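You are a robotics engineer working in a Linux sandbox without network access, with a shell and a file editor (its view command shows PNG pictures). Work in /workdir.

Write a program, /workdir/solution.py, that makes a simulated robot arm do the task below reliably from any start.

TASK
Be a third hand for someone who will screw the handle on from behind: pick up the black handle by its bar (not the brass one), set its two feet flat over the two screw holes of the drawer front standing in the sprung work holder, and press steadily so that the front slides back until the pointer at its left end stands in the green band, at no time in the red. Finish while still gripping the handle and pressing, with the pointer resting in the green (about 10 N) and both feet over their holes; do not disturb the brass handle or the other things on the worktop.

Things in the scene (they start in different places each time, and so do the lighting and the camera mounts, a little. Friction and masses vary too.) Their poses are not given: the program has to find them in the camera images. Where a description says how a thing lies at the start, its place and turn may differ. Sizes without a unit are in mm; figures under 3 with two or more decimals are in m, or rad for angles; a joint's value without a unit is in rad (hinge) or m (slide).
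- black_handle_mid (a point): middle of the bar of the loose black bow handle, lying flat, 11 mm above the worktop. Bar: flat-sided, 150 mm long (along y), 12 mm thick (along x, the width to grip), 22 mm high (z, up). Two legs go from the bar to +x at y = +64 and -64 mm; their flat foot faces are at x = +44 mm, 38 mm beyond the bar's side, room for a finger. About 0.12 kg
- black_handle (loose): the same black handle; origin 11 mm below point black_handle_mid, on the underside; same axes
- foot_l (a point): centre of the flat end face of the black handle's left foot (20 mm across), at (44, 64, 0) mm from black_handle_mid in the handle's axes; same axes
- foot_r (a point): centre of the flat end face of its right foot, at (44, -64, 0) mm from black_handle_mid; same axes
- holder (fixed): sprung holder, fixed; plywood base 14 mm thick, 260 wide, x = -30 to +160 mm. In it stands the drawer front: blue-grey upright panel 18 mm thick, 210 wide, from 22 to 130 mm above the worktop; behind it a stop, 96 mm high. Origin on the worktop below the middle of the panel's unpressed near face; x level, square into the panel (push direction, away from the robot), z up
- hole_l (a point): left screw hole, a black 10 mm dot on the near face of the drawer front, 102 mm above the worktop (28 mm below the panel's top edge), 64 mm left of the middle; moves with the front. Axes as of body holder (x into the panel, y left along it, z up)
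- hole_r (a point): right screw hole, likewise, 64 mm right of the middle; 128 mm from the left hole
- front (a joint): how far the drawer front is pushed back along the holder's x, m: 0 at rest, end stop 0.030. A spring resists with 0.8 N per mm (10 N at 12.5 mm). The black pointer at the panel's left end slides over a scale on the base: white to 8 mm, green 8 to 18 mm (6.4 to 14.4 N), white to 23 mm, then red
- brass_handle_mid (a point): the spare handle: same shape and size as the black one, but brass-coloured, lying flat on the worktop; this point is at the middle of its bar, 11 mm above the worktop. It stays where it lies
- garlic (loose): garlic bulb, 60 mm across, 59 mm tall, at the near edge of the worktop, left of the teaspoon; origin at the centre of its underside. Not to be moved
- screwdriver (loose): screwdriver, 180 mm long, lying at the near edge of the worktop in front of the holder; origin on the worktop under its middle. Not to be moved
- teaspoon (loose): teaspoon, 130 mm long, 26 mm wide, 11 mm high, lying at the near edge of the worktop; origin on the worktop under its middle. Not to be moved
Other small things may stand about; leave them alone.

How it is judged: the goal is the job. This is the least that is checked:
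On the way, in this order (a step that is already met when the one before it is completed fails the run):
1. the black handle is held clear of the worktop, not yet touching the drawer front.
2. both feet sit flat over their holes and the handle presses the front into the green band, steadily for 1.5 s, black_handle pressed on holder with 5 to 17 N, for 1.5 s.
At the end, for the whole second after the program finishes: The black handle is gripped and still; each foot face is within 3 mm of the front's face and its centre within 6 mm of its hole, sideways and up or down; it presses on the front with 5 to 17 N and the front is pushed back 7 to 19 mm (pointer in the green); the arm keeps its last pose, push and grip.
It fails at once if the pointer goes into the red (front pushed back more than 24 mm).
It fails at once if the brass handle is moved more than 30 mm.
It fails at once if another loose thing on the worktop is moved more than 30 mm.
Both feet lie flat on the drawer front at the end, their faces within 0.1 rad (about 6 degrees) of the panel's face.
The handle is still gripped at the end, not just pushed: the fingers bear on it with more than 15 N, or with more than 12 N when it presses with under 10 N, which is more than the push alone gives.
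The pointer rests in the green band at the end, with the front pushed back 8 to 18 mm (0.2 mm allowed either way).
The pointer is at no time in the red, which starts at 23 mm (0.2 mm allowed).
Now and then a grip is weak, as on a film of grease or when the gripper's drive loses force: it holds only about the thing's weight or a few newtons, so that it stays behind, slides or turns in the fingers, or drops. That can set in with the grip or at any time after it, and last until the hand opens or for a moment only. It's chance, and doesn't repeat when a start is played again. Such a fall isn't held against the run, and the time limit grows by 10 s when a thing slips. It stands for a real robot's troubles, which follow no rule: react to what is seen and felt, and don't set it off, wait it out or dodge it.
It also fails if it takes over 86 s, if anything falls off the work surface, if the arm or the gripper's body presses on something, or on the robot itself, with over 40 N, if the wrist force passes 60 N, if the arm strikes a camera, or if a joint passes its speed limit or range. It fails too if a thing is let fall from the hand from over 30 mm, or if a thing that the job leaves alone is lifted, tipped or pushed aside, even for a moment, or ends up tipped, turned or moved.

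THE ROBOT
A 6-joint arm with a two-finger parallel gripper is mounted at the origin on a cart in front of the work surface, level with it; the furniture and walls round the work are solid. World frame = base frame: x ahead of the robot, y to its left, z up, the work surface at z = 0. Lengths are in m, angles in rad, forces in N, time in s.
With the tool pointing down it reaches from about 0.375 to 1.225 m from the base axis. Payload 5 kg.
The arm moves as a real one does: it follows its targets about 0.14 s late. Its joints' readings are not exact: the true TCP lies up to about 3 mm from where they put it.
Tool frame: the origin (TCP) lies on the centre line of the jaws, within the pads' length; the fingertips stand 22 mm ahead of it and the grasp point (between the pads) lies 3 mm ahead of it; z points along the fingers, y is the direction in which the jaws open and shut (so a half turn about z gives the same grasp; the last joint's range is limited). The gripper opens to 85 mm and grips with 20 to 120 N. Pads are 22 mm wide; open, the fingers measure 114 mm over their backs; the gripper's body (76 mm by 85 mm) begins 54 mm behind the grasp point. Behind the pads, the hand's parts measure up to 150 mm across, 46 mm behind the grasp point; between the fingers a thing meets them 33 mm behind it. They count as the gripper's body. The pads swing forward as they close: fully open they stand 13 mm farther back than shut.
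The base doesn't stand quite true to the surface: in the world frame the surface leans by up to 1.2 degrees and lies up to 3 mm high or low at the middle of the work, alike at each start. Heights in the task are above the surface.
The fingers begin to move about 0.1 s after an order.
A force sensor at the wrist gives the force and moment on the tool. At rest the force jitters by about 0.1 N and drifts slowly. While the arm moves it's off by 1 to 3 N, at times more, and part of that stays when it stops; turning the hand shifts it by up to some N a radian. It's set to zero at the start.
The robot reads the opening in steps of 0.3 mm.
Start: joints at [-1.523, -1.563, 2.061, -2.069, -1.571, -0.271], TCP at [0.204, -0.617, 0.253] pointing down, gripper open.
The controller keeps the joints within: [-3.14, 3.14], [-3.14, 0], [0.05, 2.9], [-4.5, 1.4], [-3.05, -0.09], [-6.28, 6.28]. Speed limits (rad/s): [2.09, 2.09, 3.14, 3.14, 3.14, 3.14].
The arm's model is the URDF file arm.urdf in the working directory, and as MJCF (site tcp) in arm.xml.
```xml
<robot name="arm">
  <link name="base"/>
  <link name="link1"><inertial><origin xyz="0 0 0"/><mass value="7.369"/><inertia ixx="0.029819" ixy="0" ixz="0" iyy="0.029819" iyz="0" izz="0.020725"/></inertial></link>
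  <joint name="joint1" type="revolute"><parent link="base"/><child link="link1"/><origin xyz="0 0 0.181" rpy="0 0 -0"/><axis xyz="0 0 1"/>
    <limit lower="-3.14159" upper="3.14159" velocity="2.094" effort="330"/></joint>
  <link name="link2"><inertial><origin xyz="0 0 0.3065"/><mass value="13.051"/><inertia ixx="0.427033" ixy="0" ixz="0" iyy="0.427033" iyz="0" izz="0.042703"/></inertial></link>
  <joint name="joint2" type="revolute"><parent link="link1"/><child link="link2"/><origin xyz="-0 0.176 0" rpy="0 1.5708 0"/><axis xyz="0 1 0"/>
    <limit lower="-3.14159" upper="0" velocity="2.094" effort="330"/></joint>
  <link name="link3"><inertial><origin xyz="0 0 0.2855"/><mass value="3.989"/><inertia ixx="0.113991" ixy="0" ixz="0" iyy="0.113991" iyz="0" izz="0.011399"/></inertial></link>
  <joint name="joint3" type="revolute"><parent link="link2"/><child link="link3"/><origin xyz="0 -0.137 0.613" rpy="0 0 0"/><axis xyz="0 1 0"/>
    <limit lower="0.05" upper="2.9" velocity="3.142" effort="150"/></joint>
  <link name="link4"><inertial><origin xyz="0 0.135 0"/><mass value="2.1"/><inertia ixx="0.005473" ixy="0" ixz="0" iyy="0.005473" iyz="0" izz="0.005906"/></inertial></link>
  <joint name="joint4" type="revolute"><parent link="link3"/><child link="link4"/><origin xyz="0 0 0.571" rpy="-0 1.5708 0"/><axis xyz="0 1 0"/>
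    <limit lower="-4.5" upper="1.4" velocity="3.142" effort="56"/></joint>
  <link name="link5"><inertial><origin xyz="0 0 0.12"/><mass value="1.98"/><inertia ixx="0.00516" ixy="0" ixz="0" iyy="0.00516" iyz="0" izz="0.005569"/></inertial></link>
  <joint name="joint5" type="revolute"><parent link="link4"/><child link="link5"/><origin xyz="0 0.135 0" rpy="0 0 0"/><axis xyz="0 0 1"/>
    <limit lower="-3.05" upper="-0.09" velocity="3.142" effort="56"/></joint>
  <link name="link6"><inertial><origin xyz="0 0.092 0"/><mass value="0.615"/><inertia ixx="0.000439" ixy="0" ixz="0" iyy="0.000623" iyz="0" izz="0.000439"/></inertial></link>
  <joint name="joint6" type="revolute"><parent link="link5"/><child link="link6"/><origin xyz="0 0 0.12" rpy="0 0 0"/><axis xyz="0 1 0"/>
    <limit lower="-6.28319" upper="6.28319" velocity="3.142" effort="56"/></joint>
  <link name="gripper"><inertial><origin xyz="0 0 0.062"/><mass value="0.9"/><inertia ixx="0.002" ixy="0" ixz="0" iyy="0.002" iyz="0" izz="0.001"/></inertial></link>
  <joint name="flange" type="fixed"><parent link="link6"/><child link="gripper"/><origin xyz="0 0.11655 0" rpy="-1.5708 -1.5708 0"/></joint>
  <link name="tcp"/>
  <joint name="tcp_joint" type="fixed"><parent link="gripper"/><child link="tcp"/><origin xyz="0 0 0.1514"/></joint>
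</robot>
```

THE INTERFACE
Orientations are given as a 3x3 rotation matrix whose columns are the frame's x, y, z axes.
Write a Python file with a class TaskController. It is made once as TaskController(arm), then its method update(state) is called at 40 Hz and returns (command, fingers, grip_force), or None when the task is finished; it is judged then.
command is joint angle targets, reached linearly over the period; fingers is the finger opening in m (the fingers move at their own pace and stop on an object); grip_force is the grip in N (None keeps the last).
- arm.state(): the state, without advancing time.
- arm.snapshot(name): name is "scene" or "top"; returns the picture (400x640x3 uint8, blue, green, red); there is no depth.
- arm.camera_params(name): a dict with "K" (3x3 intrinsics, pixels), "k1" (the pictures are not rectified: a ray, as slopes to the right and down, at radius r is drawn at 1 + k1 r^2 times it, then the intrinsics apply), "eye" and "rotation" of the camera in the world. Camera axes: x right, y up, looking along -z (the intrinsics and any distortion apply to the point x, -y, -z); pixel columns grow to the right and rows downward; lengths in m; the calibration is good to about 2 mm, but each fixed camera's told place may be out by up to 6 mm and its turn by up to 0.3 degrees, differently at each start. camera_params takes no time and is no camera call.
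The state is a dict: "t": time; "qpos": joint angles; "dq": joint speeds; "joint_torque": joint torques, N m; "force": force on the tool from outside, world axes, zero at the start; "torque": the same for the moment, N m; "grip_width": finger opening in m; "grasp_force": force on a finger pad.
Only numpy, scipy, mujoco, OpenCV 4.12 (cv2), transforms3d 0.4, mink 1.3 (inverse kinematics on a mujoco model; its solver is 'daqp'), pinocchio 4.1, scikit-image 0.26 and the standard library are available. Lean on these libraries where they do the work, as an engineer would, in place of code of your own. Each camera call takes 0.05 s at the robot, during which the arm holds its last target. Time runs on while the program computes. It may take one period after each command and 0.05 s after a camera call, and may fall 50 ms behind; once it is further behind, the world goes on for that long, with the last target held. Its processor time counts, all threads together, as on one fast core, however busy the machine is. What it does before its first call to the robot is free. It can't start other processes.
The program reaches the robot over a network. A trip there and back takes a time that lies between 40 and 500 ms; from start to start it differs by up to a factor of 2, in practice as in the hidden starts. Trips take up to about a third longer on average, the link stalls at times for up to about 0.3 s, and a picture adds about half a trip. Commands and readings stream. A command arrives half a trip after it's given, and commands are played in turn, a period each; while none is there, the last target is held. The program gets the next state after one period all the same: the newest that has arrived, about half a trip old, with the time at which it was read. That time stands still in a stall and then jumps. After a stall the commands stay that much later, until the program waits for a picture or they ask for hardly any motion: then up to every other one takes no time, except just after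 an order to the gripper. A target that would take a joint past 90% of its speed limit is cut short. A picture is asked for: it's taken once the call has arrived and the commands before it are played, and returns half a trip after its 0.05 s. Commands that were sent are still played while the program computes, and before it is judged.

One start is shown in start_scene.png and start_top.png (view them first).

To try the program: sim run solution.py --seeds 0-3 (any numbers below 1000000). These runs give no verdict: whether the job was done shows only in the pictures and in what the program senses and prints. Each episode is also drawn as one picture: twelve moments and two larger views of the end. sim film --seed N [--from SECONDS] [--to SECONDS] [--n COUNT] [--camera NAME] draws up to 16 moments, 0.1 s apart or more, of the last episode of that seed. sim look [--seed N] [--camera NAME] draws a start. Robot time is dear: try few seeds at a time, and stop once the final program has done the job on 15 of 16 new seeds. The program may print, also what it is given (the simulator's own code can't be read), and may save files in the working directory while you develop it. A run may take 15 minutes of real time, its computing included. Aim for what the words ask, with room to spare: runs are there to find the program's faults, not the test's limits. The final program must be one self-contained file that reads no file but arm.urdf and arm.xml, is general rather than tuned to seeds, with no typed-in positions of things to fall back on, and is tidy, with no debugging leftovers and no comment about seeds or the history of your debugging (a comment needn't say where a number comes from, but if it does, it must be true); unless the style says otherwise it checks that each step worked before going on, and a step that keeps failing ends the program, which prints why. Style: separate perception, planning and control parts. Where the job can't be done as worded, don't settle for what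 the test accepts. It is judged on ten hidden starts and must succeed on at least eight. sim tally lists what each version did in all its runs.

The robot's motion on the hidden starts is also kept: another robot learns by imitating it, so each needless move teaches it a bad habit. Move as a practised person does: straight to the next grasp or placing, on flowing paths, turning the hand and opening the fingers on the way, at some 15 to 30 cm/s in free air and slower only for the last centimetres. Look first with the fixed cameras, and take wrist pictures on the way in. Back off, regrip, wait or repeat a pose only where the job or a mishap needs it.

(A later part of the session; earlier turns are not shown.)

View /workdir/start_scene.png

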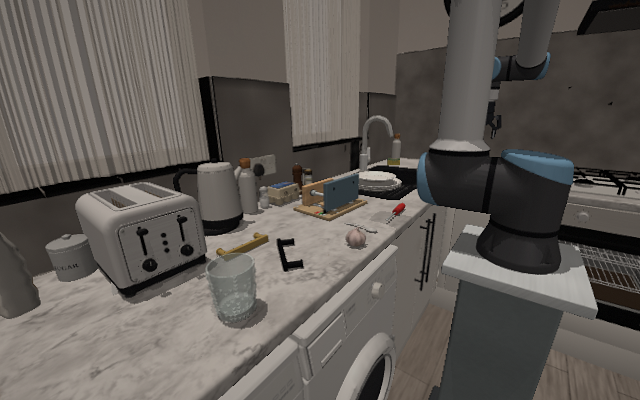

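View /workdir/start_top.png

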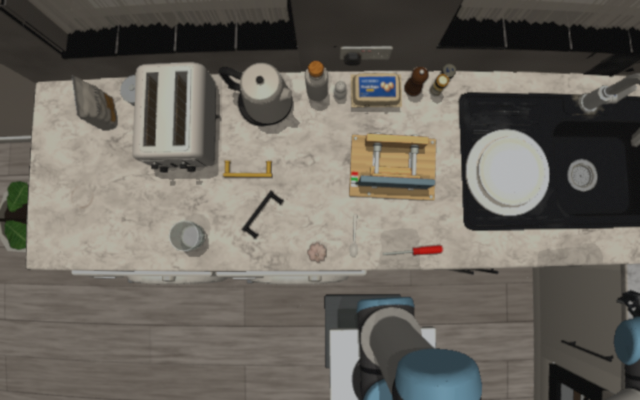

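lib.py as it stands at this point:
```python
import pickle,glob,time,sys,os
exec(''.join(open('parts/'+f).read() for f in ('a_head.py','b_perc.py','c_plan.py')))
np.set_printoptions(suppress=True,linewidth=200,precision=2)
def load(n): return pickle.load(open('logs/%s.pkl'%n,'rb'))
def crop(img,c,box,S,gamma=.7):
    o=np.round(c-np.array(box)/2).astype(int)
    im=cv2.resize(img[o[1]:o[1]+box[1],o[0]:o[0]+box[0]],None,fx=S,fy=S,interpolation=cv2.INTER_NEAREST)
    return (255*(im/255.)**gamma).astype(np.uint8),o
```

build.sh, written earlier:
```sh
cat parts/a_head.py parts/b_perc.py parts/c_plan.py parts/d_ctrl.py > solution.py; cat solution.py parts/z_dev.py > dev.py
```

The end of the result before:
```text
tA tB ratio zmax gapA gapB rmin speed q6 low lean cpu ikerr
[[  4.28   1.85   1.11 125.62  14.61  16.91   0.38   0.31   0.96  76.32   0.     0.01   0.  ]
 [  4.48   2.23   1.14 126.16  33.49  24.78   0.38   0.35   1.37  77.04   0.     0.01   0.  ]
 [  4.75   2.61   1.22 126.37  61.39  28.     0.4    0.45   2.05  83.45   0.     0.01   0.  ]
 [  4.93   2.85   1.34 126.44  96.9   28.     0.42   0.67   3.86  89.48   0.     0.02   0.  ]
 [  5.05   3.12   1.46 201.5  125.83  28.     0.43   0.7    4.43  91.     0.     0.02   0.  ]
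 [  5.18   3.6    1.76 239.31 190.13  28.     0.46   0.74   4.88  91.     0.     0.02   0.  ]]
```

```bash
cd /workdir; cat > t_sweep.py <<'E'
from lib import *
from types import SimpleNamespace as NS
rng=np.random.default_rng(1); K=Kinematics(); q0=np.array([-1.523,-1.563,2.061,-2.069,-1.571,-.271]); out=[]
while len(out)<400:
    W=NS(holder=flat_pose(rng.uniform(.47,.63),rng.uniform(-.09,.1),rng.uniform(-.32,.32)),black=flat_pose(rng.uniform(.46,.62),rng.uniform(.36,.47),rng.uniform(-3.14,3.14),.011),brass=flat_pose(2,2,0))
    G=np.array([rng.uniform(.42,.52),rng.uniform(.52,.6)])
    c0=np.linalg.norm(apply(W.black,HANDLE_POINTS)[:,:2]-G,axis=1).min()-.045
    if c0<.02: continue
    P=Planner(W); g,o,ih=P.grasp(K.tool(q0),q0[5]); B=P.carry(g,P.at_holes(ih,-STANDOFF),ih)
    pts=np.vstack([apply(b@ih,HANDLE_POINTS) for b in B]); c=np.linalg.norm(pts[:,:2]-G,axis=1).min()-.045
    out.append([c0*1e3,c*1e3,(c0-c)*1e3])
print(np.percentile(out,[0,1,10,50,90,99,100],axis=0))
E
OMP_NUM_THREADS=1 python t_sweep.py; sh build.sh; awk 'length>120' solution.py; sed -n '/- control/,$p' solution.py
```

```text
[[ 20.36  16.48  -0.  ]
 [ 21.52  21.15  -0.  ]
 [ 32.96  32.96  -0.  ]
 [ 76.91  76.16   0.  ]
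 [130.6  130.6    0.  ]
 [179.22 179.22  10.07]
 [206.31 206.31  22.08]]
# ------------------------------------------------------------------------------------- control

GRIP, LIGHT_GRIP = 60.0, 20.0
PUSH = 10.0
GIVE = 0.0001           # how far the arm and the fingers yield per newton of push
KNOCK = 30.0
ATTEMPTS = 6


class Mishap(Exception):
    """The handle has to be gripped afresh; the message says why."""


class TaskController:
    """Runs the job as a generator that sets the targets and yields once per period."""

    def __init__(self, arm):
        self.arm = arm
        self.kinematics = Kinematics()
        self.world = Perception({name: arm.camera_params(name) for name in Perception.CAMERAS})
        self.planner = Planner(self.world)
        self.state = self.q = self.step = self.tool = None
        self.opening, self.grip = 0.085, GRIP
        self.grasp = self.grasp_opening = self.as_gripped = self.in_hand = None
        self.tool_seen = self.unloaded = None
        self.last_firm = self.last_weak = 0.0
        self.at_panel = False
        self.job = self._job()

    def update(self, state):
        self.state = state
        try:
            next(self.job)
        except StopIteration:
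            return None
        except StepFailed as failure:
            print(f"Stopped: {failure}")
            return None
        return self.q, self.opening, self.grip

    # The job and its steps.

    def _job(self):
        self.q, self.step = np.array(self.state["qpos"]), np.zeros(6)
        self.tool = self.kinematics.tool(self.q)
        self._survey()
        approach = self._reach(WIDE)
        for _ in range(ATTEMPTS):
            try:
                yield from approach
                yield from self._close_on_bar()
                yield from self._carry()
                yield from self._press()
                return
            except Mishap as mishap:
                print(f"{self.state['t']:.1f} s: {mishap}")
                spot = self._measured_tool()[:3, 3]
                yield from self._break_off()
                approach = self._set_down() if self._holding() else self._fetch(spot)
        raise StepFailed(f"no lasting grip on the handle in {ATTEMPTS} attempts")

    def _survey(self):
        for _ in range(3):
            missing = self.world.survey(self._pictures())
            if not missing:
                return
        raise StepFailed("cannot find the " + " or the ".join(missing))

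    def _reach(self, widest):
        self.grasp, opening, self.as_gripped = self.planner.grasp(self.tool, self.q[5])
        self.opening = self.grasp_opening = min(opening, widest)
        self.in_hand = self.as_gripped
        yield from self._follow(self.planner.reach(self.tool, self.grasp, self.opening), self._check_knock)

    def _close_on_bar(self):
        self.opening, self.grip, self.in_hand = 0.0, GRIP, self.as_gripped
        if not (yield from self._wait_for(lambda: self._firm() or not self._holding(), 2.0)):
            raise Mishap("the grip is weak")
        if not self._firm():
            raise Mishap("the fingers closed on nothing")
        self.last_firm = self.state["t"]

    def _carry(self):
        goal = self.planner.at_holes(self.in_hand, -STANDOFF)
        yield from self._follow(self.planner.carry(self.tool, goal, self.in_hand), self._check_grip)

    def _press(self):
        for _ in range(3):
            yield from self._look_at_handle()
            self.unloaded, self.at_panel = self.state, True
            depth = PUSH / SPRING + PUSH * GIVE
            yield from self._follow(self.planner.press(self.tool, self.in_hand, depth), self._check_push)
            if (yield from self._hold_in_green()):
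                return
            print(f"{self.state['t']:.1f} s: the feet are off their holes; lining them up again")
            yield from self._back_off(self._check_grip)
        raise StepFailed("the feet do not stay over their holes")

    def _hold_in_green(self):
        """Trim the push until sight and feel both find it right, and hold it. False if the feet are off the holes."""
        for _ in range(5):
            images = yield from self._look_at_handle()
            since = self.state["t"]
            handle = self.tool_seen @ self.in_hand
            feet = apply(inverse(self.world.holder) @ handle, FEET) - HOLES
            miss = np.linalg.norm(feet[:, 1:], axis=1).max()
            if miss > 0.0035:
                return False
            push, lopsided = self._load()
            travel = self.world.front_travel(images, feet[:, 0].mean(),
                                             self._arm_solids() + [apply(handle, part) for part in HANDLE_PARTS])
            if travel is None:
                raise StepFailed("cannot see how far the drawer front is pushed back")
            deeper = PUSH / SPRING - (travel + push / SPRING) / 2
            if abs(deeper) < 0.0015 and abs(lopsided) < 0.75:
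                yield from self._wait_for(lambda: self.state["t"] > since + 1.6, 3.0, self._check_push)
                if self.last_weak < since and abs(self._load()[0] - push) < 1.0:
                    print(f"Holding with {push:.1f} N, front at {1000 * travel:.1f} mm, "
                          f"feet within {1000 * miss:.1f} mm of their holes")
                    return True
            else:
                swing = 0.008 * lopsided if abs(lopsided) > 0.4 else 0.0
                trim = self.planner.trim(self.tool, self.in_hand, np.clip(deeper, -0.005, 0.005), swing)
                yield from self._follow(trim, self._check_push)
        raise StepFailed("the push does not settle in the green with both feet bearing")

    def _look_at_handle(self):
        """Measure how the handle sits in the hand, as the cameras that see the holder have it."""
        yield from self._wait(0.25, self._check_grip)
        images = self._pictures()
        self._check_grip()
        self.tool_seen = self._measured_tool()
        seen = self.world.held_handle(images, self.tool_seen @ self.in_hand, self._arm_solids())
        if seen is None:
            raise Mishap("the handle is not seen where the fingers should hold it")
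        shift = inverse(self.tool_seen @ self.in_hand) @ seen
        self.in_hand = inverse(self.tool_seen) @ seen
        if abs(shift[2, 3]) > 0.005 or abs(turn_of(shift)[0]) > 0.04 or self._sag() > 0.007:
            raise Mishap("the handle has slid or turned in the fingers")
        return images

    # Recovery.

    def _break_off(self):
        """Come to rest, clear of the drawer front."""
        for share in np.linspace(1, 0, 9)[1:]:
            self.q = self.q + share * self.step
            yield
        self.step, self.tool = np.zeros(6), self.kinematics.tool(self.q)
        if self.at_panel:
            yield from self._back_off()
        yield from self._wait_for(self._arrived, 1.5)

    def _back_off(self, check=None):
        local = inverse(self.world.holder) @ self.tool
        local[0, 3] = (inverse(self.world.holder) @ self.planner.at_holes(self.in_hand, -STANDOFF))[0, 3]
        yield from self._follow(self.planner.straight(self.tool, self.world.holder @ local, 0.03), check)
        self.at_panel = False

    def _set_down(self):
        """Put the handle back where it was picked up, and open the fingers round its bar."""
        release = pose((0, 0, 0.006 + self._sag())) @ self.grasp
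        if self.tool[2, 3] > release[2, 3]:
            poses = self.planner.back_down(self.tool, release, self.in_hand)
            yield from self._follow(poses[:-30], self._check_holding)
            self.grip = LIGHT_GRIP    # lets the bar slide level should one end land first
            yield from self._follow(poses[-30:], self._check_holding)
        yield from self._open()
        yield from self._follow(self.planner.straight(self.tool, self.grasp, 0.03), self._check_knock)

    def _open(self):
        self.opening = self.grasp_opening
        if not (yield from self._wait_for(lambda: self.state["grip_width"] > self.opening - 0.006, 2.5)):
            raise StepFailed("the fingers do not open")

    def _fetch(self, spot):
        """Find the handle that was lost near a spot, and reach for it."""
        if np.linalg.norm(spot - self.grasp[:3, 3]) < 0.06:
            yield from self._open()
            if self.world.left_behind(self._pictures(), self._arm_solids()):
                yield from self._follow(self.planner.back_down(self.tool, self.grasp, self.in_hand), self._check_knock)
                return
        self.opening = NARROW
        for distance in (0.2, 0.35):
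            yield from self._follow(self.planner.aside(self.tool, spot, distance))
            yield from self._wait(0.25)
            if self.world.find_fallen(self._pictures(), self._arm_solids(), spot):
                yield from self._reach(NARROW)    # it may have fallen among other things
                return
        raise StepFailed("cannot find the handle lying anywhere it could be gripped")

    # Motion.

    def _follow(self, poses, check=None):
        for tool in poses:
            q = self.kinematics.joints(tool, self.q)
            self.q, self.step, self.tool = q, q - self.q, tool
            yield
            if check:
                check()

    def _wait_for(self, done, seconds, check=None):
        """Hold still until done() or for the given time. Returns whether it came about."""
        for _ in range(round(seconds / PERIOD)):
            if done():
                return True
            yield
            if check:
                check()
        return done()

    def _wait(self, seconds, check=None):
        yield from self._wait_for(lambda: False, seconds, check)

    # Senses.

    def _pictures(self):
        images = [self.arm.snapshot(name).astype(np.float32) for name in Perception.CAMERAS]
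        self.state = self.arm.state()
        return images

    def _measured_tool(self):
        return self.kinematics.tool(self.state["qpos"])

    def _arm_solids(self):
        return self.kinematics.solids(self.state["qpos"], self.state["grip_width"])

    def _arrived(self):
        return np.abs(self.state["qpos"] - self.q).max() < 0.005

    def _sag(self):
        """How far the bar was last seen to have slid towards the fingertips."""
        return max(0.0, -(inverse(self.as_gripped) @ self.in_hand)[2, 3])

    def _holding(self):
        return self.opening == 0 and self.state["grip_width"] > 0.005

    def _firm(self):
        return 0.008 < self.state["grip_width"] < 0.014 and self.state["grasp_force"] > 0.85 * GRIP

    def _load(self):
        """The push on the front, and how lopsided it is: 1 with only the left foot bearing, -1 with only the right."""
        axes = self.world.holder[:3, :3]
        force = (self.state["force"] - self.unloaded["force"]) @ axes
        moment = (self.state["torque"] - self.unloaded["torque"]) @ axes
        return -force[0], (moment[2] - FOOT_X * force[1]) / (FOOT_Y * max(-force[0], 3.0))

    def _check_knock(self):
        if np.linalg.norm(self.state["force"]) > KNOCK:
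            raise Mishap("the hand has run into something")

    def _check_holding(self):
        self._check_knock()
        if not self._holding():
            raise Mishap("the handle is out of the fingers")

    def _check_grip(self):
        self._check_holding()
        if self._firm():
            self.last_firm = self.state["t"]
            return
        self.last_weak = self.state["t"]
        if self.last_weak > self.last_firm + 0.2:
            raise Mishap("the grip has gone weak")

    def _check_push(self):
        self._check_grip()
        if self._load()[0] > 15.0:
            raise Mishap("the push is too hard")
```

```bash
cd /workdir; python - <<'E'
s=open('parts/d_ctrl.py').read()
a=s.index("        if not (yield from self._wait_for(lambda: self._firm() or"); b=s.index("    def _carry")
s=s[:a]+'''        if not (yield from self._wait_for(lambda: self.state["grip_width"] < BAR_WIDTHS[1], 2.5)):
            raise Mishap("the fingers are stopped by something wider than the bar")
        self.last_firm = self.state["t"]
        yield from self._wait_for(self._firm, 1.0, self._check_firm)

'''+s[b:]
s=s.replace("KNOCK = 30.0\n","BAR_WIDTHS = (0.008, 0.014)     # openings that may be read with the bar between the pads\nKNOCK = 30.0\n")
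s=s.replace("GIVE = 0.0001           #","GIVE = 0.0001                   #")
s=s.replace('''        return 0.008 < self.state["grip_width"] < 0.014 and''','''        return BAR_WIDTHS[0] < self.state["grip_width"] < BAR_WIDTHS[1] and''')
a=s.index("    def _check_holding"); b=s.index("    def _check_push")
s=s[:a]+'''    def _check_holding(self):
        if not self._holding():
            raise Mishap("the handle is out of the fingers")

    def _check_firm(self):
        self._check_holding()
        if self._firm():
            self.last_firm = self.state["t"]
        else:
            self.last_weak = self.state["t"]
            if self.last_weak > self.last_firm + 0.2:
                raise Mishap("the grip has gone weak")

    def _check_grip(self):
        self._check_knock()
        self._check_firm()

'''+s[b:]
s=s.replace('''            if travel is None:
                raise StepFailed("cannot see how far the drawer front is pushed back")
''','''            if travel is None:
                continue
''').replace('"the push does not settle in the green with both feet bearing"','"the front is not seen to settle in the green with both feet bearing"')
s=s.replace('''            yield from self._follow(poses[-30:], self._check_holding)''','''            yield from self._follow(poses[-30:], self._check_landing)''')
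s=s.replace('''    def _check_firm(self):''','''    def _check_landing(self):
        self._check_knock()
        self._check_holding()

    def _check_firm(self):''')
s=s.replace("poses[:-30], self._check_holding","poses[:-30], self._check_loose_carry").replace("_check_landing","_check_loose_carry")
open('parts/d_ctrl.py','w').write(s)
E
cat > t_vis.py <<'E'
from lib import *
from types import SimpleNamespace as NS
K=Kinematics(); L=load('2c8c2'); q=L['st'][-1]['qpos']; ih=L['pics'][2][4]
for cy in (.135,.17):
  c=Camera.from_params(L['top']); c.frame[1,3]=cy
  for x,y,yaw in product((.47,.63),(.05,.09,.12),(0,.33)):
    P=Planner(NS(holder=flat_pose(x,y,yaw))); r=[]
    for off in (0,-.01):
      for d in (-STANDOFF,.013):
        T=P.at_holes(ih@pose((0,off,0)),d); qq=q
        for _ in range(4): qq=K.joints(T,qq)
        r.append(len(handle_outlines(c,T@ih@pose((0,off,0)),DARK,K.solids(qq,.011))[0].points))
    print(cy,x,y,yaw,r)
E
python t_vis.py
```

```text
0.135 0.47 0.05 0 [37, 31, 36, 28]
0.135 0.47 0.05 0.33 [35, 27, 38, 28]
0.135 0.47 0.09 0 [35, 29, 40, 38]
0.135 0.47 0.09 0.33 [36, 27, 39, 33]
0.135 0.47 0.12 0 [41, 36, 39, 29]
0.135 0.47 0.12 0.33 [38, 31, 39, 32]
0.135 0.63 0.05 0 [27, 25, 20, 20]
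0.135 0.63 0.05 0.33 [26, 24, 19, 18]
0.135 0.63 0.09 0 [22, 21, 29, 26]
0.135 0.63 0.09 0.33 [21, 19, 17, 15]
0.135 0.63 0.12 0 [30, 27, 20, 19]
0.135 0.63 0.12 0.33 [18, 19, 16, 18]
0.17 0.47 0.05 0 [36, 34, 33, 25]
0.17 0.47 0.05 0.33 [39, 32, 38, 27]
0.17 0.47 0.09 0 [37, 33, 36, 30]
0.17 0.47 0.09 0.33 [38, 29, 39, 29]
0.17 0.47 0.12 0 [38, 32, 42, 38]
0.17 0.47 0.12 0.33 [38, 30, 40, 35]
0.17 0.63 0.05 0 [31, 31, 20, 18]
0.17 0.63 0.05 0.33 [31, 31, 25, 24]
0.17 0.63 0.09 0 [28, 28, 21, 21]
0.17 0.63 0.09 0.33 [29, 29, 22, 21]
0.17 0.63 0.12 0 [20, 20, 31, 30]
0.17 0.63 0.12 0.33 [26, 23, 18, 20]
```

```bash
cd /workdir; sh build.sh; sed -n 1,62p solution.py; awk 'length>120' solution.py; python - <<'E'
import ast,re
s=open('solution.py').read(); t=ast.parse(s)
names={n.name for n in ast.walk(t) if isinstance(n,(ast.FunctionDef,ast.ClassDef))}|{x.id for n in t.body if isinstance(n,ast.Assign) for x in ast.walk(n.targets[0]) if isinstance(x,ast.Name)}|{a.name for n in t.body if isinstance(n,(ast.Import,ast.ImportFrom)) for a in n.names}
print('unused',[n for n in names if len(re.findall(r'\b'+n+r'\b',s))<2])
E
sim run solution.py --seeds 100-107 | grep -v 'printed\|drawn'
```

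```text
"""Hold the black handle against the drawer front, feet over the holes, pressing with about 10 N.

Perception fits the known shapes of the handle and the holder to both fixed cameras.
Planning makes smooth tool paths that keep clear of the things seen.
Control runs the steps in order and checks each one by sight and by feel.
"""
from collections import namedtuple
from itertools import product

import cv2
import mink
import mujoco
import numpy as np
from scipy.interpolate import BSpline
from scipy.ndimage import gaussian_filter1d
from scipy.optimize import approx_fprime
from scipy.spatial.transform import Rotation

PERIOD = 0.025

# The handle, in the frame at the middle of its bar.
BAR_HALF = np.array([0.006, 0.075, 0.011])
FOOT_X, FOOT_Y, FOOT_RADIUS, LEG_RADIUS = 0.044, 0.064, 0.010, 0.007
FEET = np.array([[FOOT_X, FOOT_Y, 0.0], [FOOT_X, -FOOT_Y, 0.0]])

# The holder, in its own frame.
PANEL = np.array([[0.0, -0.105, 0.022], [0.018, 0.105, 0.130]])
BASE = np.array([[-0.030, -0.130, 0.0], [0.160, 0.130, 0.014]])
STOP = np.array([[0.120, -0.100, 0.014], [0.160, 0.100, 0.096]])    # generous in plan
HOLE_Z = 0.102
HOLES = np.array([[0.0, FOOT_Y, HOLE_Z], [0.0, -FOOT_Y, HOLE_Z]])
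SPRING = 800.0


class StepFailed(Exception):
    """A step cannot be done; the message says why."""


def pose(position=(0, 0, 0), turn=(0, 0, 0)):
    """4x4 transform from a position and a rotation vector."""
    T = np.eye(4)
    T[:3, :3] = cv2.Rodrigues(np.array(turn, float))[0]
    T[:3, 3] = position
    return T


def flat_pose(x, y, yaw, z=0.0):
    return pose((x, y, z), (0, 0, yaw))


def apply(T, points):
    return np.asarray(points) @ T[:3, :3].T + T[:3, 3]


def inverse(T):
    return np.linalg.inv(T)


def turn_of(T):
    return Rotation.from_matrix(T[:3, :3]).as_rotvec()


unused ['numpy', 'TaskController']
seed 100: ran (17.28 s, 0.97 s of it while the program computed)
  peaks (forces smoothed over 0.04 s; joint_speed as a share of its limit): {'wrist_N': 13.09, 'joint_speed': 0.38}
    Holding with 9.0 N, front at 11.3 mm, feet within 2.0 mm of their holes
seed 101: ran (16.47 s, 0.98 s of it while the program computed)
  peaks (forces smoothed over 0.04 s; joint_speed as a share of its limit): {'wrist_N': 11.1, 'joint_speed': 0.32}
    Holding with 10.3 N, front at 12.8 mm, feet within 0.7 mm of their holes
seed 102: ran (16.32 s, 0.98 s of it while the program computed)
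  peaks (forces smoothed over 0.04 s; joint_speed as a share of its limit): {'wrist_N': 11.95, 'joint_speed': 0.34}
    Holding with 10.9 N, front at 13.3 mm, feet within 0.9 mm of their holes
seed 103: ran (18.82 s, 0.99 s of it while the program computed)
  peaks (forces smoothed over 0.04 s; joint_speed as a share of its limit): {'wrist_N': 11.4, 'joint_speed': 0.66}
    Holding with 10.5 N, front at 12.7 mm, feet within 0.9 mm of their holes
seed 104: ran (16.32 s, 1.02 s of it while the program computed)
  peaks (forces smoothed over 0.04 s; joint_speed as a share of its limit): {'wrist_N': 12.31, 'joint_speed': 0.64}
    Holding with 10.5 N, front at 13.2 mm, feet within 1.0 mm of their holes
seed 105: ran (18.67 s, 1.04 s of it while the program computed)
  peaks (forces smoothed over 0.04 s; joint_speed as a share of its limit): {'wrist_N': 12.58, 'joint_speed': 0.73}
    Holding with 11.2 N, front at 14.0 mm, feet within 1.7 mm of their holes
seed 106: ran (17.2 s, 0.98 s of it while the program computed)
  peaks (forces smoothed over 0.04 s; joint_speed as a share of its limit): {'wrist_N': 11.85, 'joint_speed': 0.69}
    Holding with 10.3 N, front at 13.4 mm, feet within 1.2 mm of their holes
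seed 107: ran (17.32 s, 0.97 s of it while the program computed)
  peaks (forces smoothed over 0.04 s; joint_speed as a share of its limit): {'wrist_N': 11.77, 'joint_speed': 0.71}
    Holding with 10.8 N, front at 13.3 mm, feet within 0.6 mm of their holes
8 run
```

```bash
cd /workdir; sim run solution.py --seeds 108-115 | grep -v 'printed\|drawn'; sim film --seed 100 --from 17.2 --n 1 --camera top;  sim film --seed 100 --from 17.2 --n 1 --camera nosuch; ls -t pics | head -20; python -c "
import cv2,glob
for f in glob.glob('pics/part*'): print(f,cv2.imread(f).shape)"
```

```text
seed 108: ran (18.72 s, 1.06 s of it while the program computed)
  peaks (forces smoothed over 0.04 s; joint_speed as a share of its limit): {'wrist_N': 11.76, 'joint_speed': 0.7}
    Holding with 11.0 N, front at 13.5 mm, feet within 0.6 mm of their holes
seed 109: ran (17.37 s, 1.02 s of it while the program computed)
  peaks (forces smoothed over 0.04 s; joint_speed as a share of its limit): {'wrist_N': 12.53, 'joint_speed': 0.37}
    Holding with 11.1 N, front at 13.3 mm, feet within 0.5 mm of their holes
seed 110: ran (16.86 s, 1.03 s of it while the program computed)
  peaks (forces smoothed over 0.04 s; joint_speed as a share of its limit): {'wrist_N': 12.12, 'joint_speed': 0.44}
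    Holding with 10.6 N, front at 13.5 mm, feet within 1.0 mm of their holes
seed 111: ran (18.46 s, 1.02 s of it while the program computed)
  peaks (forces smoothed over 0.04 s; joint_speed as a share of its limit): {'wrist_N': 12.17, 'joint_speed': 0.33}
    Holding with 10.8 N, front at 13.5 mm, feet within 0.4 mm of their holes
seed 112: ran (16.71 s, 1.02 s of it while the program computed)
  peaks (forces smoothed over 0.04 s; joint_speed as a share of its limit): {'wrist_N': 11.68, 'joint_speed': 0.34}
    Holding with 10.7 N, front at 13.3 mm, feet within 1.1 mm of their holes
seed 113: ran (20.21 s, 1.0 s of it while the program computed)
  peaks (forces smoothed over 0.04 s; joint_speed as a share of its limit): {'wrist_N': 11.96, 'joint_speed': 0.72}
    7.4 s: the grip has gone weak
    Holding with 10.6 N, front at 13.2 mm, feet within 1.0 mm of their holes
seed 114: ran (18.97 s, 0.96 s of it while the program computed)
  peaks (forces smoothed over 0.04 s; joint_speed as a share of its limit): {'wrist_N': 11.75, 'joint_speed': 0.34}
    Holding with 11.1 N, front at 13.6 mm, feet within 0.9 mm of their holes
seed 115: ran (18.17 s, 1.11 s of it while the program computed)
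  peaks (forces smoothed over 0.04 s; joint_speed as a share of its limit): {'wrist_N': 11.96, 'joint_speed': 0.66}
    Holding with 10.9 N, front at 13.1 mm, feet within 0.8 mm of their holes
8 run
picture: /workdir/pics/part_1_100.png
part_1_100.png
film_46_115.png
film_46_114.png
film_46_113.png
film_46_112.png
film_46_111.png
film_46_110.png
film_46_109.png
film_46_108.png
film_38_107.png
film_38_106.png
film_38_105.png
film_38_104.png
film_38_103.png
film_38_102.png
film_38_101.png
film_38_100.png
film_30_25.png
film_29_24.png
film_28_23.png
pics/part_0_8.png (900, 1200, 3)
pics/part_1_100.png (450, 1200, 3)
refused: cameras: scene, top
```

```bash
cd /workdir; cat > t_end.py <<'E'
import cv2,numpy as np,glob
T=[];W=[]
for s in range(100,116):
    im=cv2.imread(glob.glob(f'pics/film_*_{s}.png')[0]); top=im[675:,:600]; sc=im[675:,600:]
    f=top.astype(int); g=(f[...,1]-np.maximum(f[...,0],f[...,2])>35); g[:,:250]=0; g[:,420:]=0; y,x=np.argwhere(g).mean(0).astype(int)
    f=sc.astype(int); b=((f[...,0]-f[...,2]>8)&(f[...,1]-f[...,2]>5)).astype(np.uint8); b[:190]=0; b[260:]=0; b[:,:285]=0; b[:,370:]=0
    n,l,st,c=cv2.connectedComponentsWithStats(b); u,v=c[1+st[1:,4].argmax()].astype(int)
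    z=lambda a:(255*(cv2.resize(a,(240,240),interpolation=cv2.INTER_CUBIC)/255.)**.7).astype(np.uint8)
    t=np.hstack([z(top[y-14:y+34,x-10:x+38]),z(sc[v-30:v+30,u-28:u+32])]); cv2.putText(t,str(s),(2,14),0,.5,(255,0,255),2); T.append(t)
    W.append(np.hstack([cv2.resize(im[85:185,90:230],(240,171),interpolation=cv2.INTER_CUBIC),cv2.resize(im[450+85:450+185,990:1130],(240,171),interpolation=cv2.INTER_CUBIC)]))
cv2.imwrite('v.png',np.vstack([np.hstack(T[i:i+4]) for i in range(0,16,4)]))
cv2.imwrite('v2.png',np.vstack([np.hstack(W[i:i+4]) for i in range(0,16,4)]))
E
python t_end.py; sim tally
```

View /workdir/v.png

View /workdir/v2.png

```text
version 1, probe.py: 2 runs, on seeds 0-1; peak wrist force 0 N, highest fall 0 mm, largest shift of a thing to be left alone 0 mm
version 2, probe.py: 10 runs, on seeds 2-11; peak wrist force 0 N, highest fall 0 mm, largest shift of a thing to be left alone 0 mm
version 3, dev.py: 4 runs, on seeds 0-3; peak wrist force 11 N, highest fall 0 mm, largest shift of a thing to be left alone 0 mm
version 4, dev.py: 8 runs, on seeds 4-11; peak wrist force 13 N, highest fall 2 mm, largest shift of a thing to be left alone 0 mm
version 5, fault.py: 2 runs, on seeds 20-21; peak wrist force 12 N, highest fall 79 mm, largest shift of a thing to be left alone 0 mm
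version 6, fault.py: 2 runs, on seeds 22-23; peak wrist force 12 N, highest fall 69 mm, largest shift of a thing to be left alone 12 mm
version 7, fault.py: 1 runs, on seeds 24; peak wrist force 11 N, highest fall 2 mm, largest shift of a thing to be left alone 0 mm
version 8, fault.py: 1 runs, on seeds 25; peak wrist force 12 N, highest fall 0 mm, largest shift of a thing to be left alone 0 mm
version 9, solution.py as it stands: 16 runs, on seeds 100-115; peak wrist force 13 N, highest fall 0 mm, largest shift of a thing to be left alone 0 mm
```

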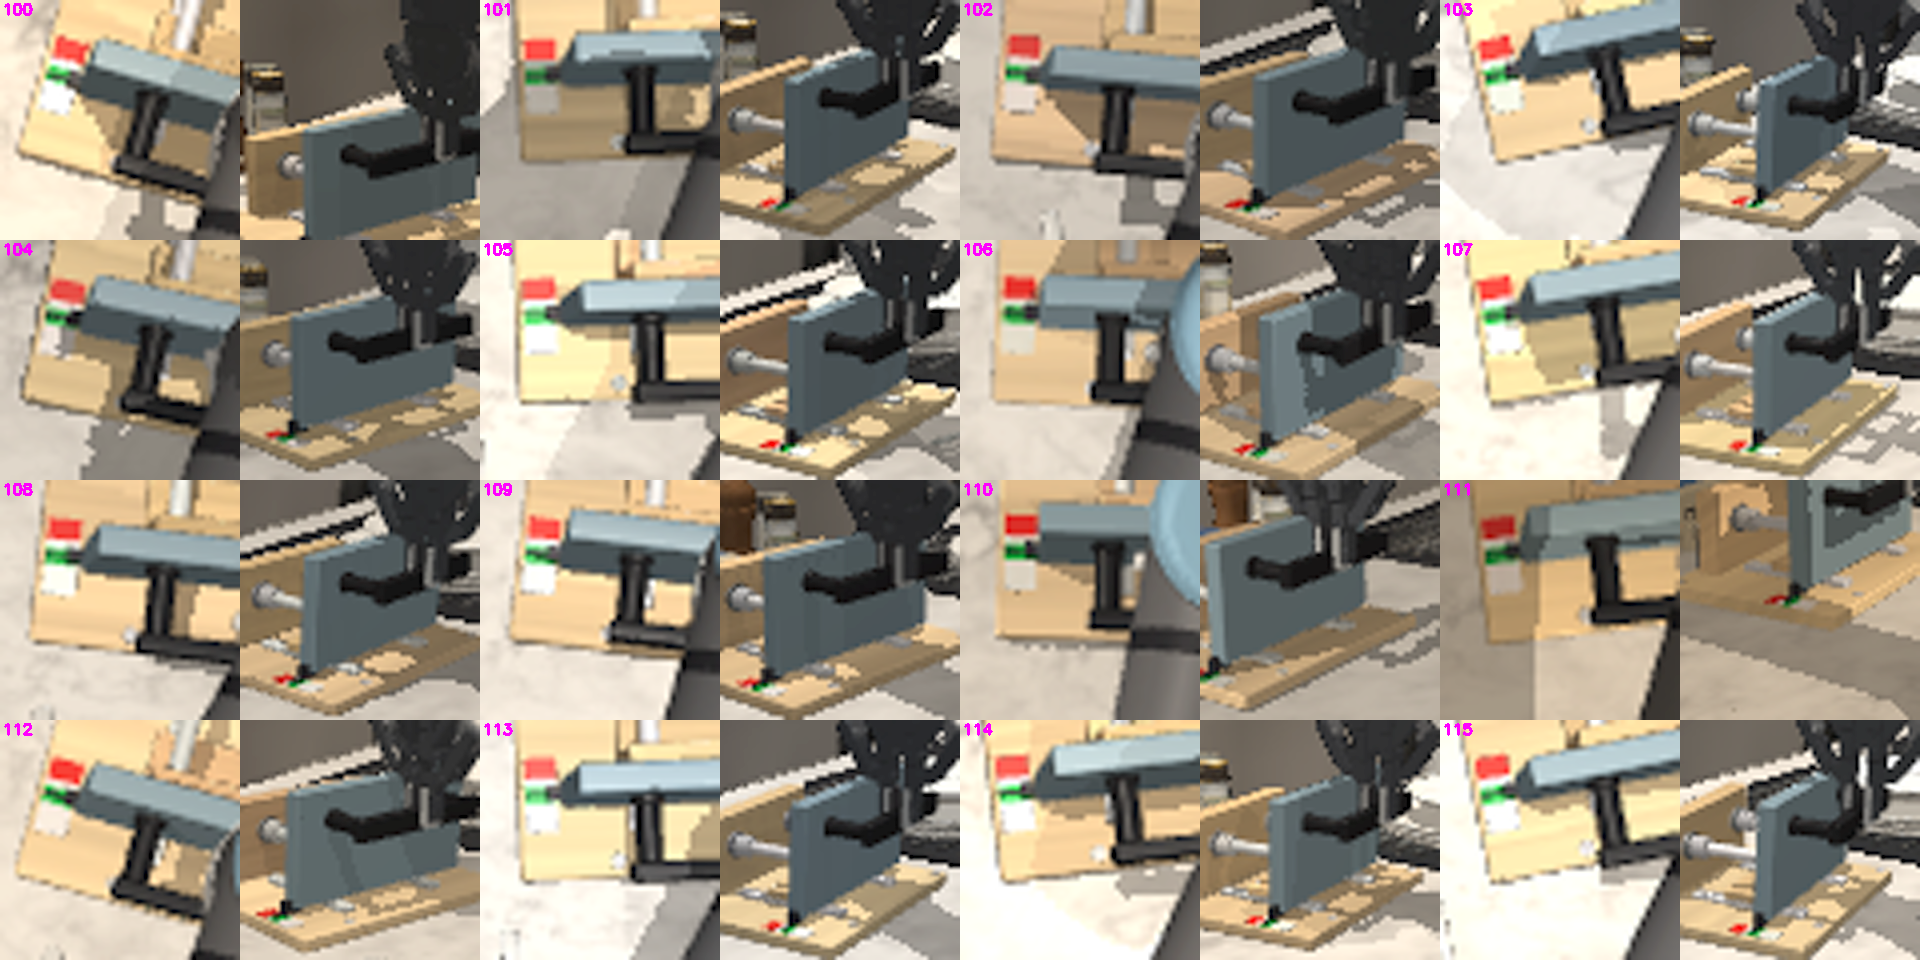

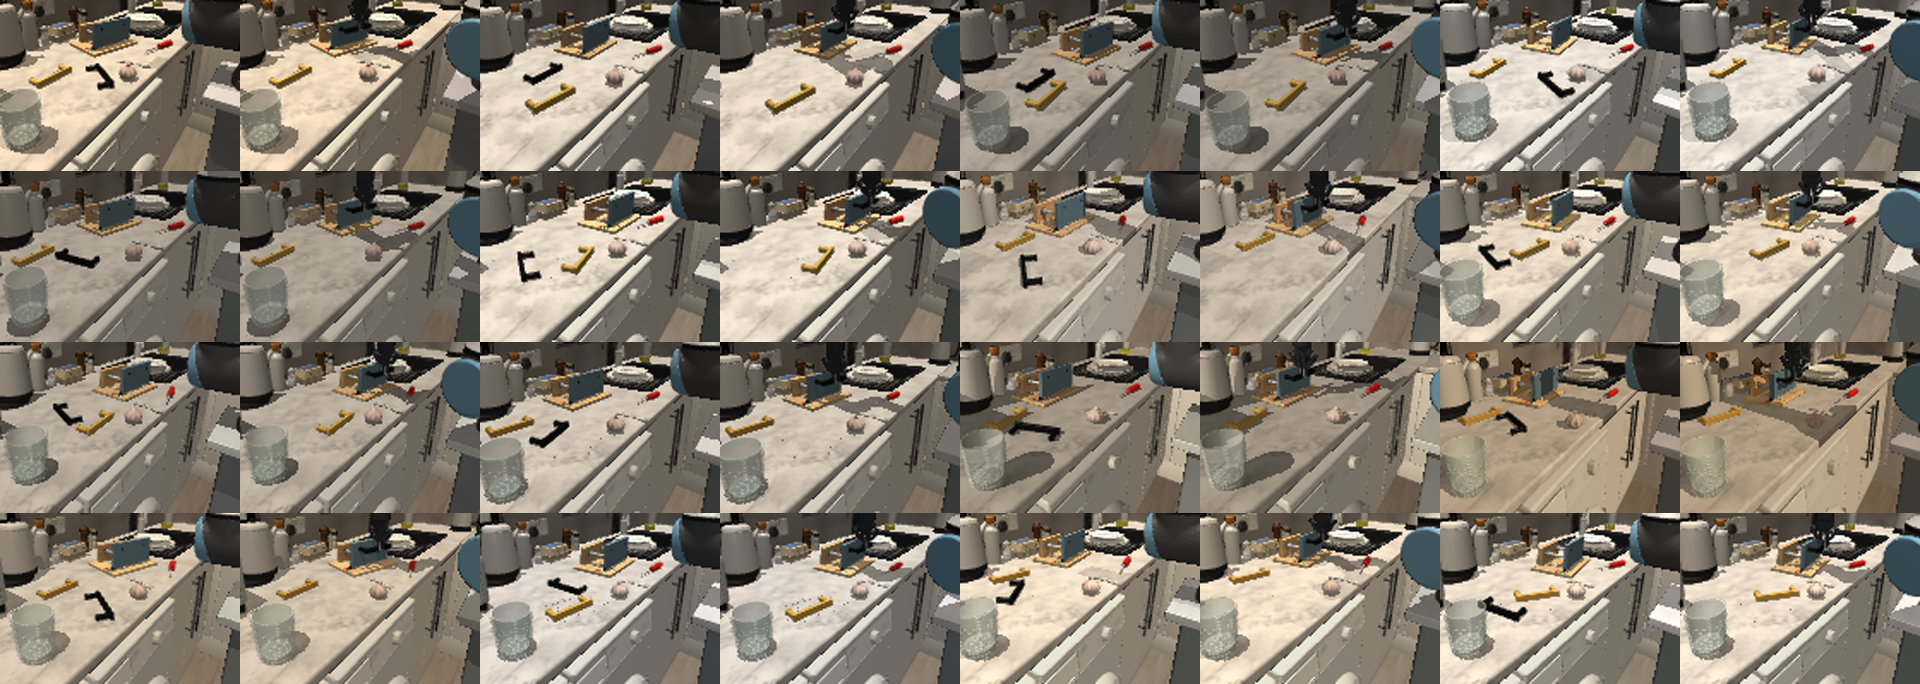

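```bash
cd /workdir; cat > t_fallen.py <<'E'
import pickle,numpy as np,solution as S
K=S.Kinematics()
for n,j in (('905ff',2),('7d1ce',2),('b8c9c',4),('821ef',4),('15d3d',2),('d64b7',2)):
    L=pickle.load(open(f'logs/{n}.pkl','rb')); im=[p[1].astype(np.float32) for p in L['pics']]; P=S.Perception(L); P.survey(im[:2])
    st=L['st'][L['pics'][j][2]]; spot=L['pics'][j][3][:3,3]+(0,.2,0); sol=K.solids(st['qpos'],st['grip_width'])
    ok=P.find_fallen(im[j:j+2],sol,spot); print(n,ok,(S.inverse(P.holder)@P.black)[:3,3].round(3))
E
python t_fallen.py; mkdir -p development; mv t_*.py t5.py v*.py v*.png tr.py ev.py lib.py perc0.py probe.py dev.py fault.* build.sh out.txt prof parts data logs development/; rm -rf __pycache__; ls; wc -l solution.py; sim tally | tail -1
```

```text
905ff True [-0.094  0.131  0.011]
7d1ce True [-0.095  0.185  0.011]
b8c9c True [-0.079 -0.009  0.011]
821ef True [-0.087 -0.006  0.011]
15d3d True [0.018 0.366 0.011]
d64b7 True [-0.038  0.334  0.011]
arm.urdf
arm.xml
development
pics
solution.py
start_scene.png
start_top.png
866 solution.py
version 9, solution.py as it stands: 16 runs, on seeds 100-115; peak wrist force 13 N, highest fall 0 mm, largest shift of a thing to be left alone 0 mm
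```

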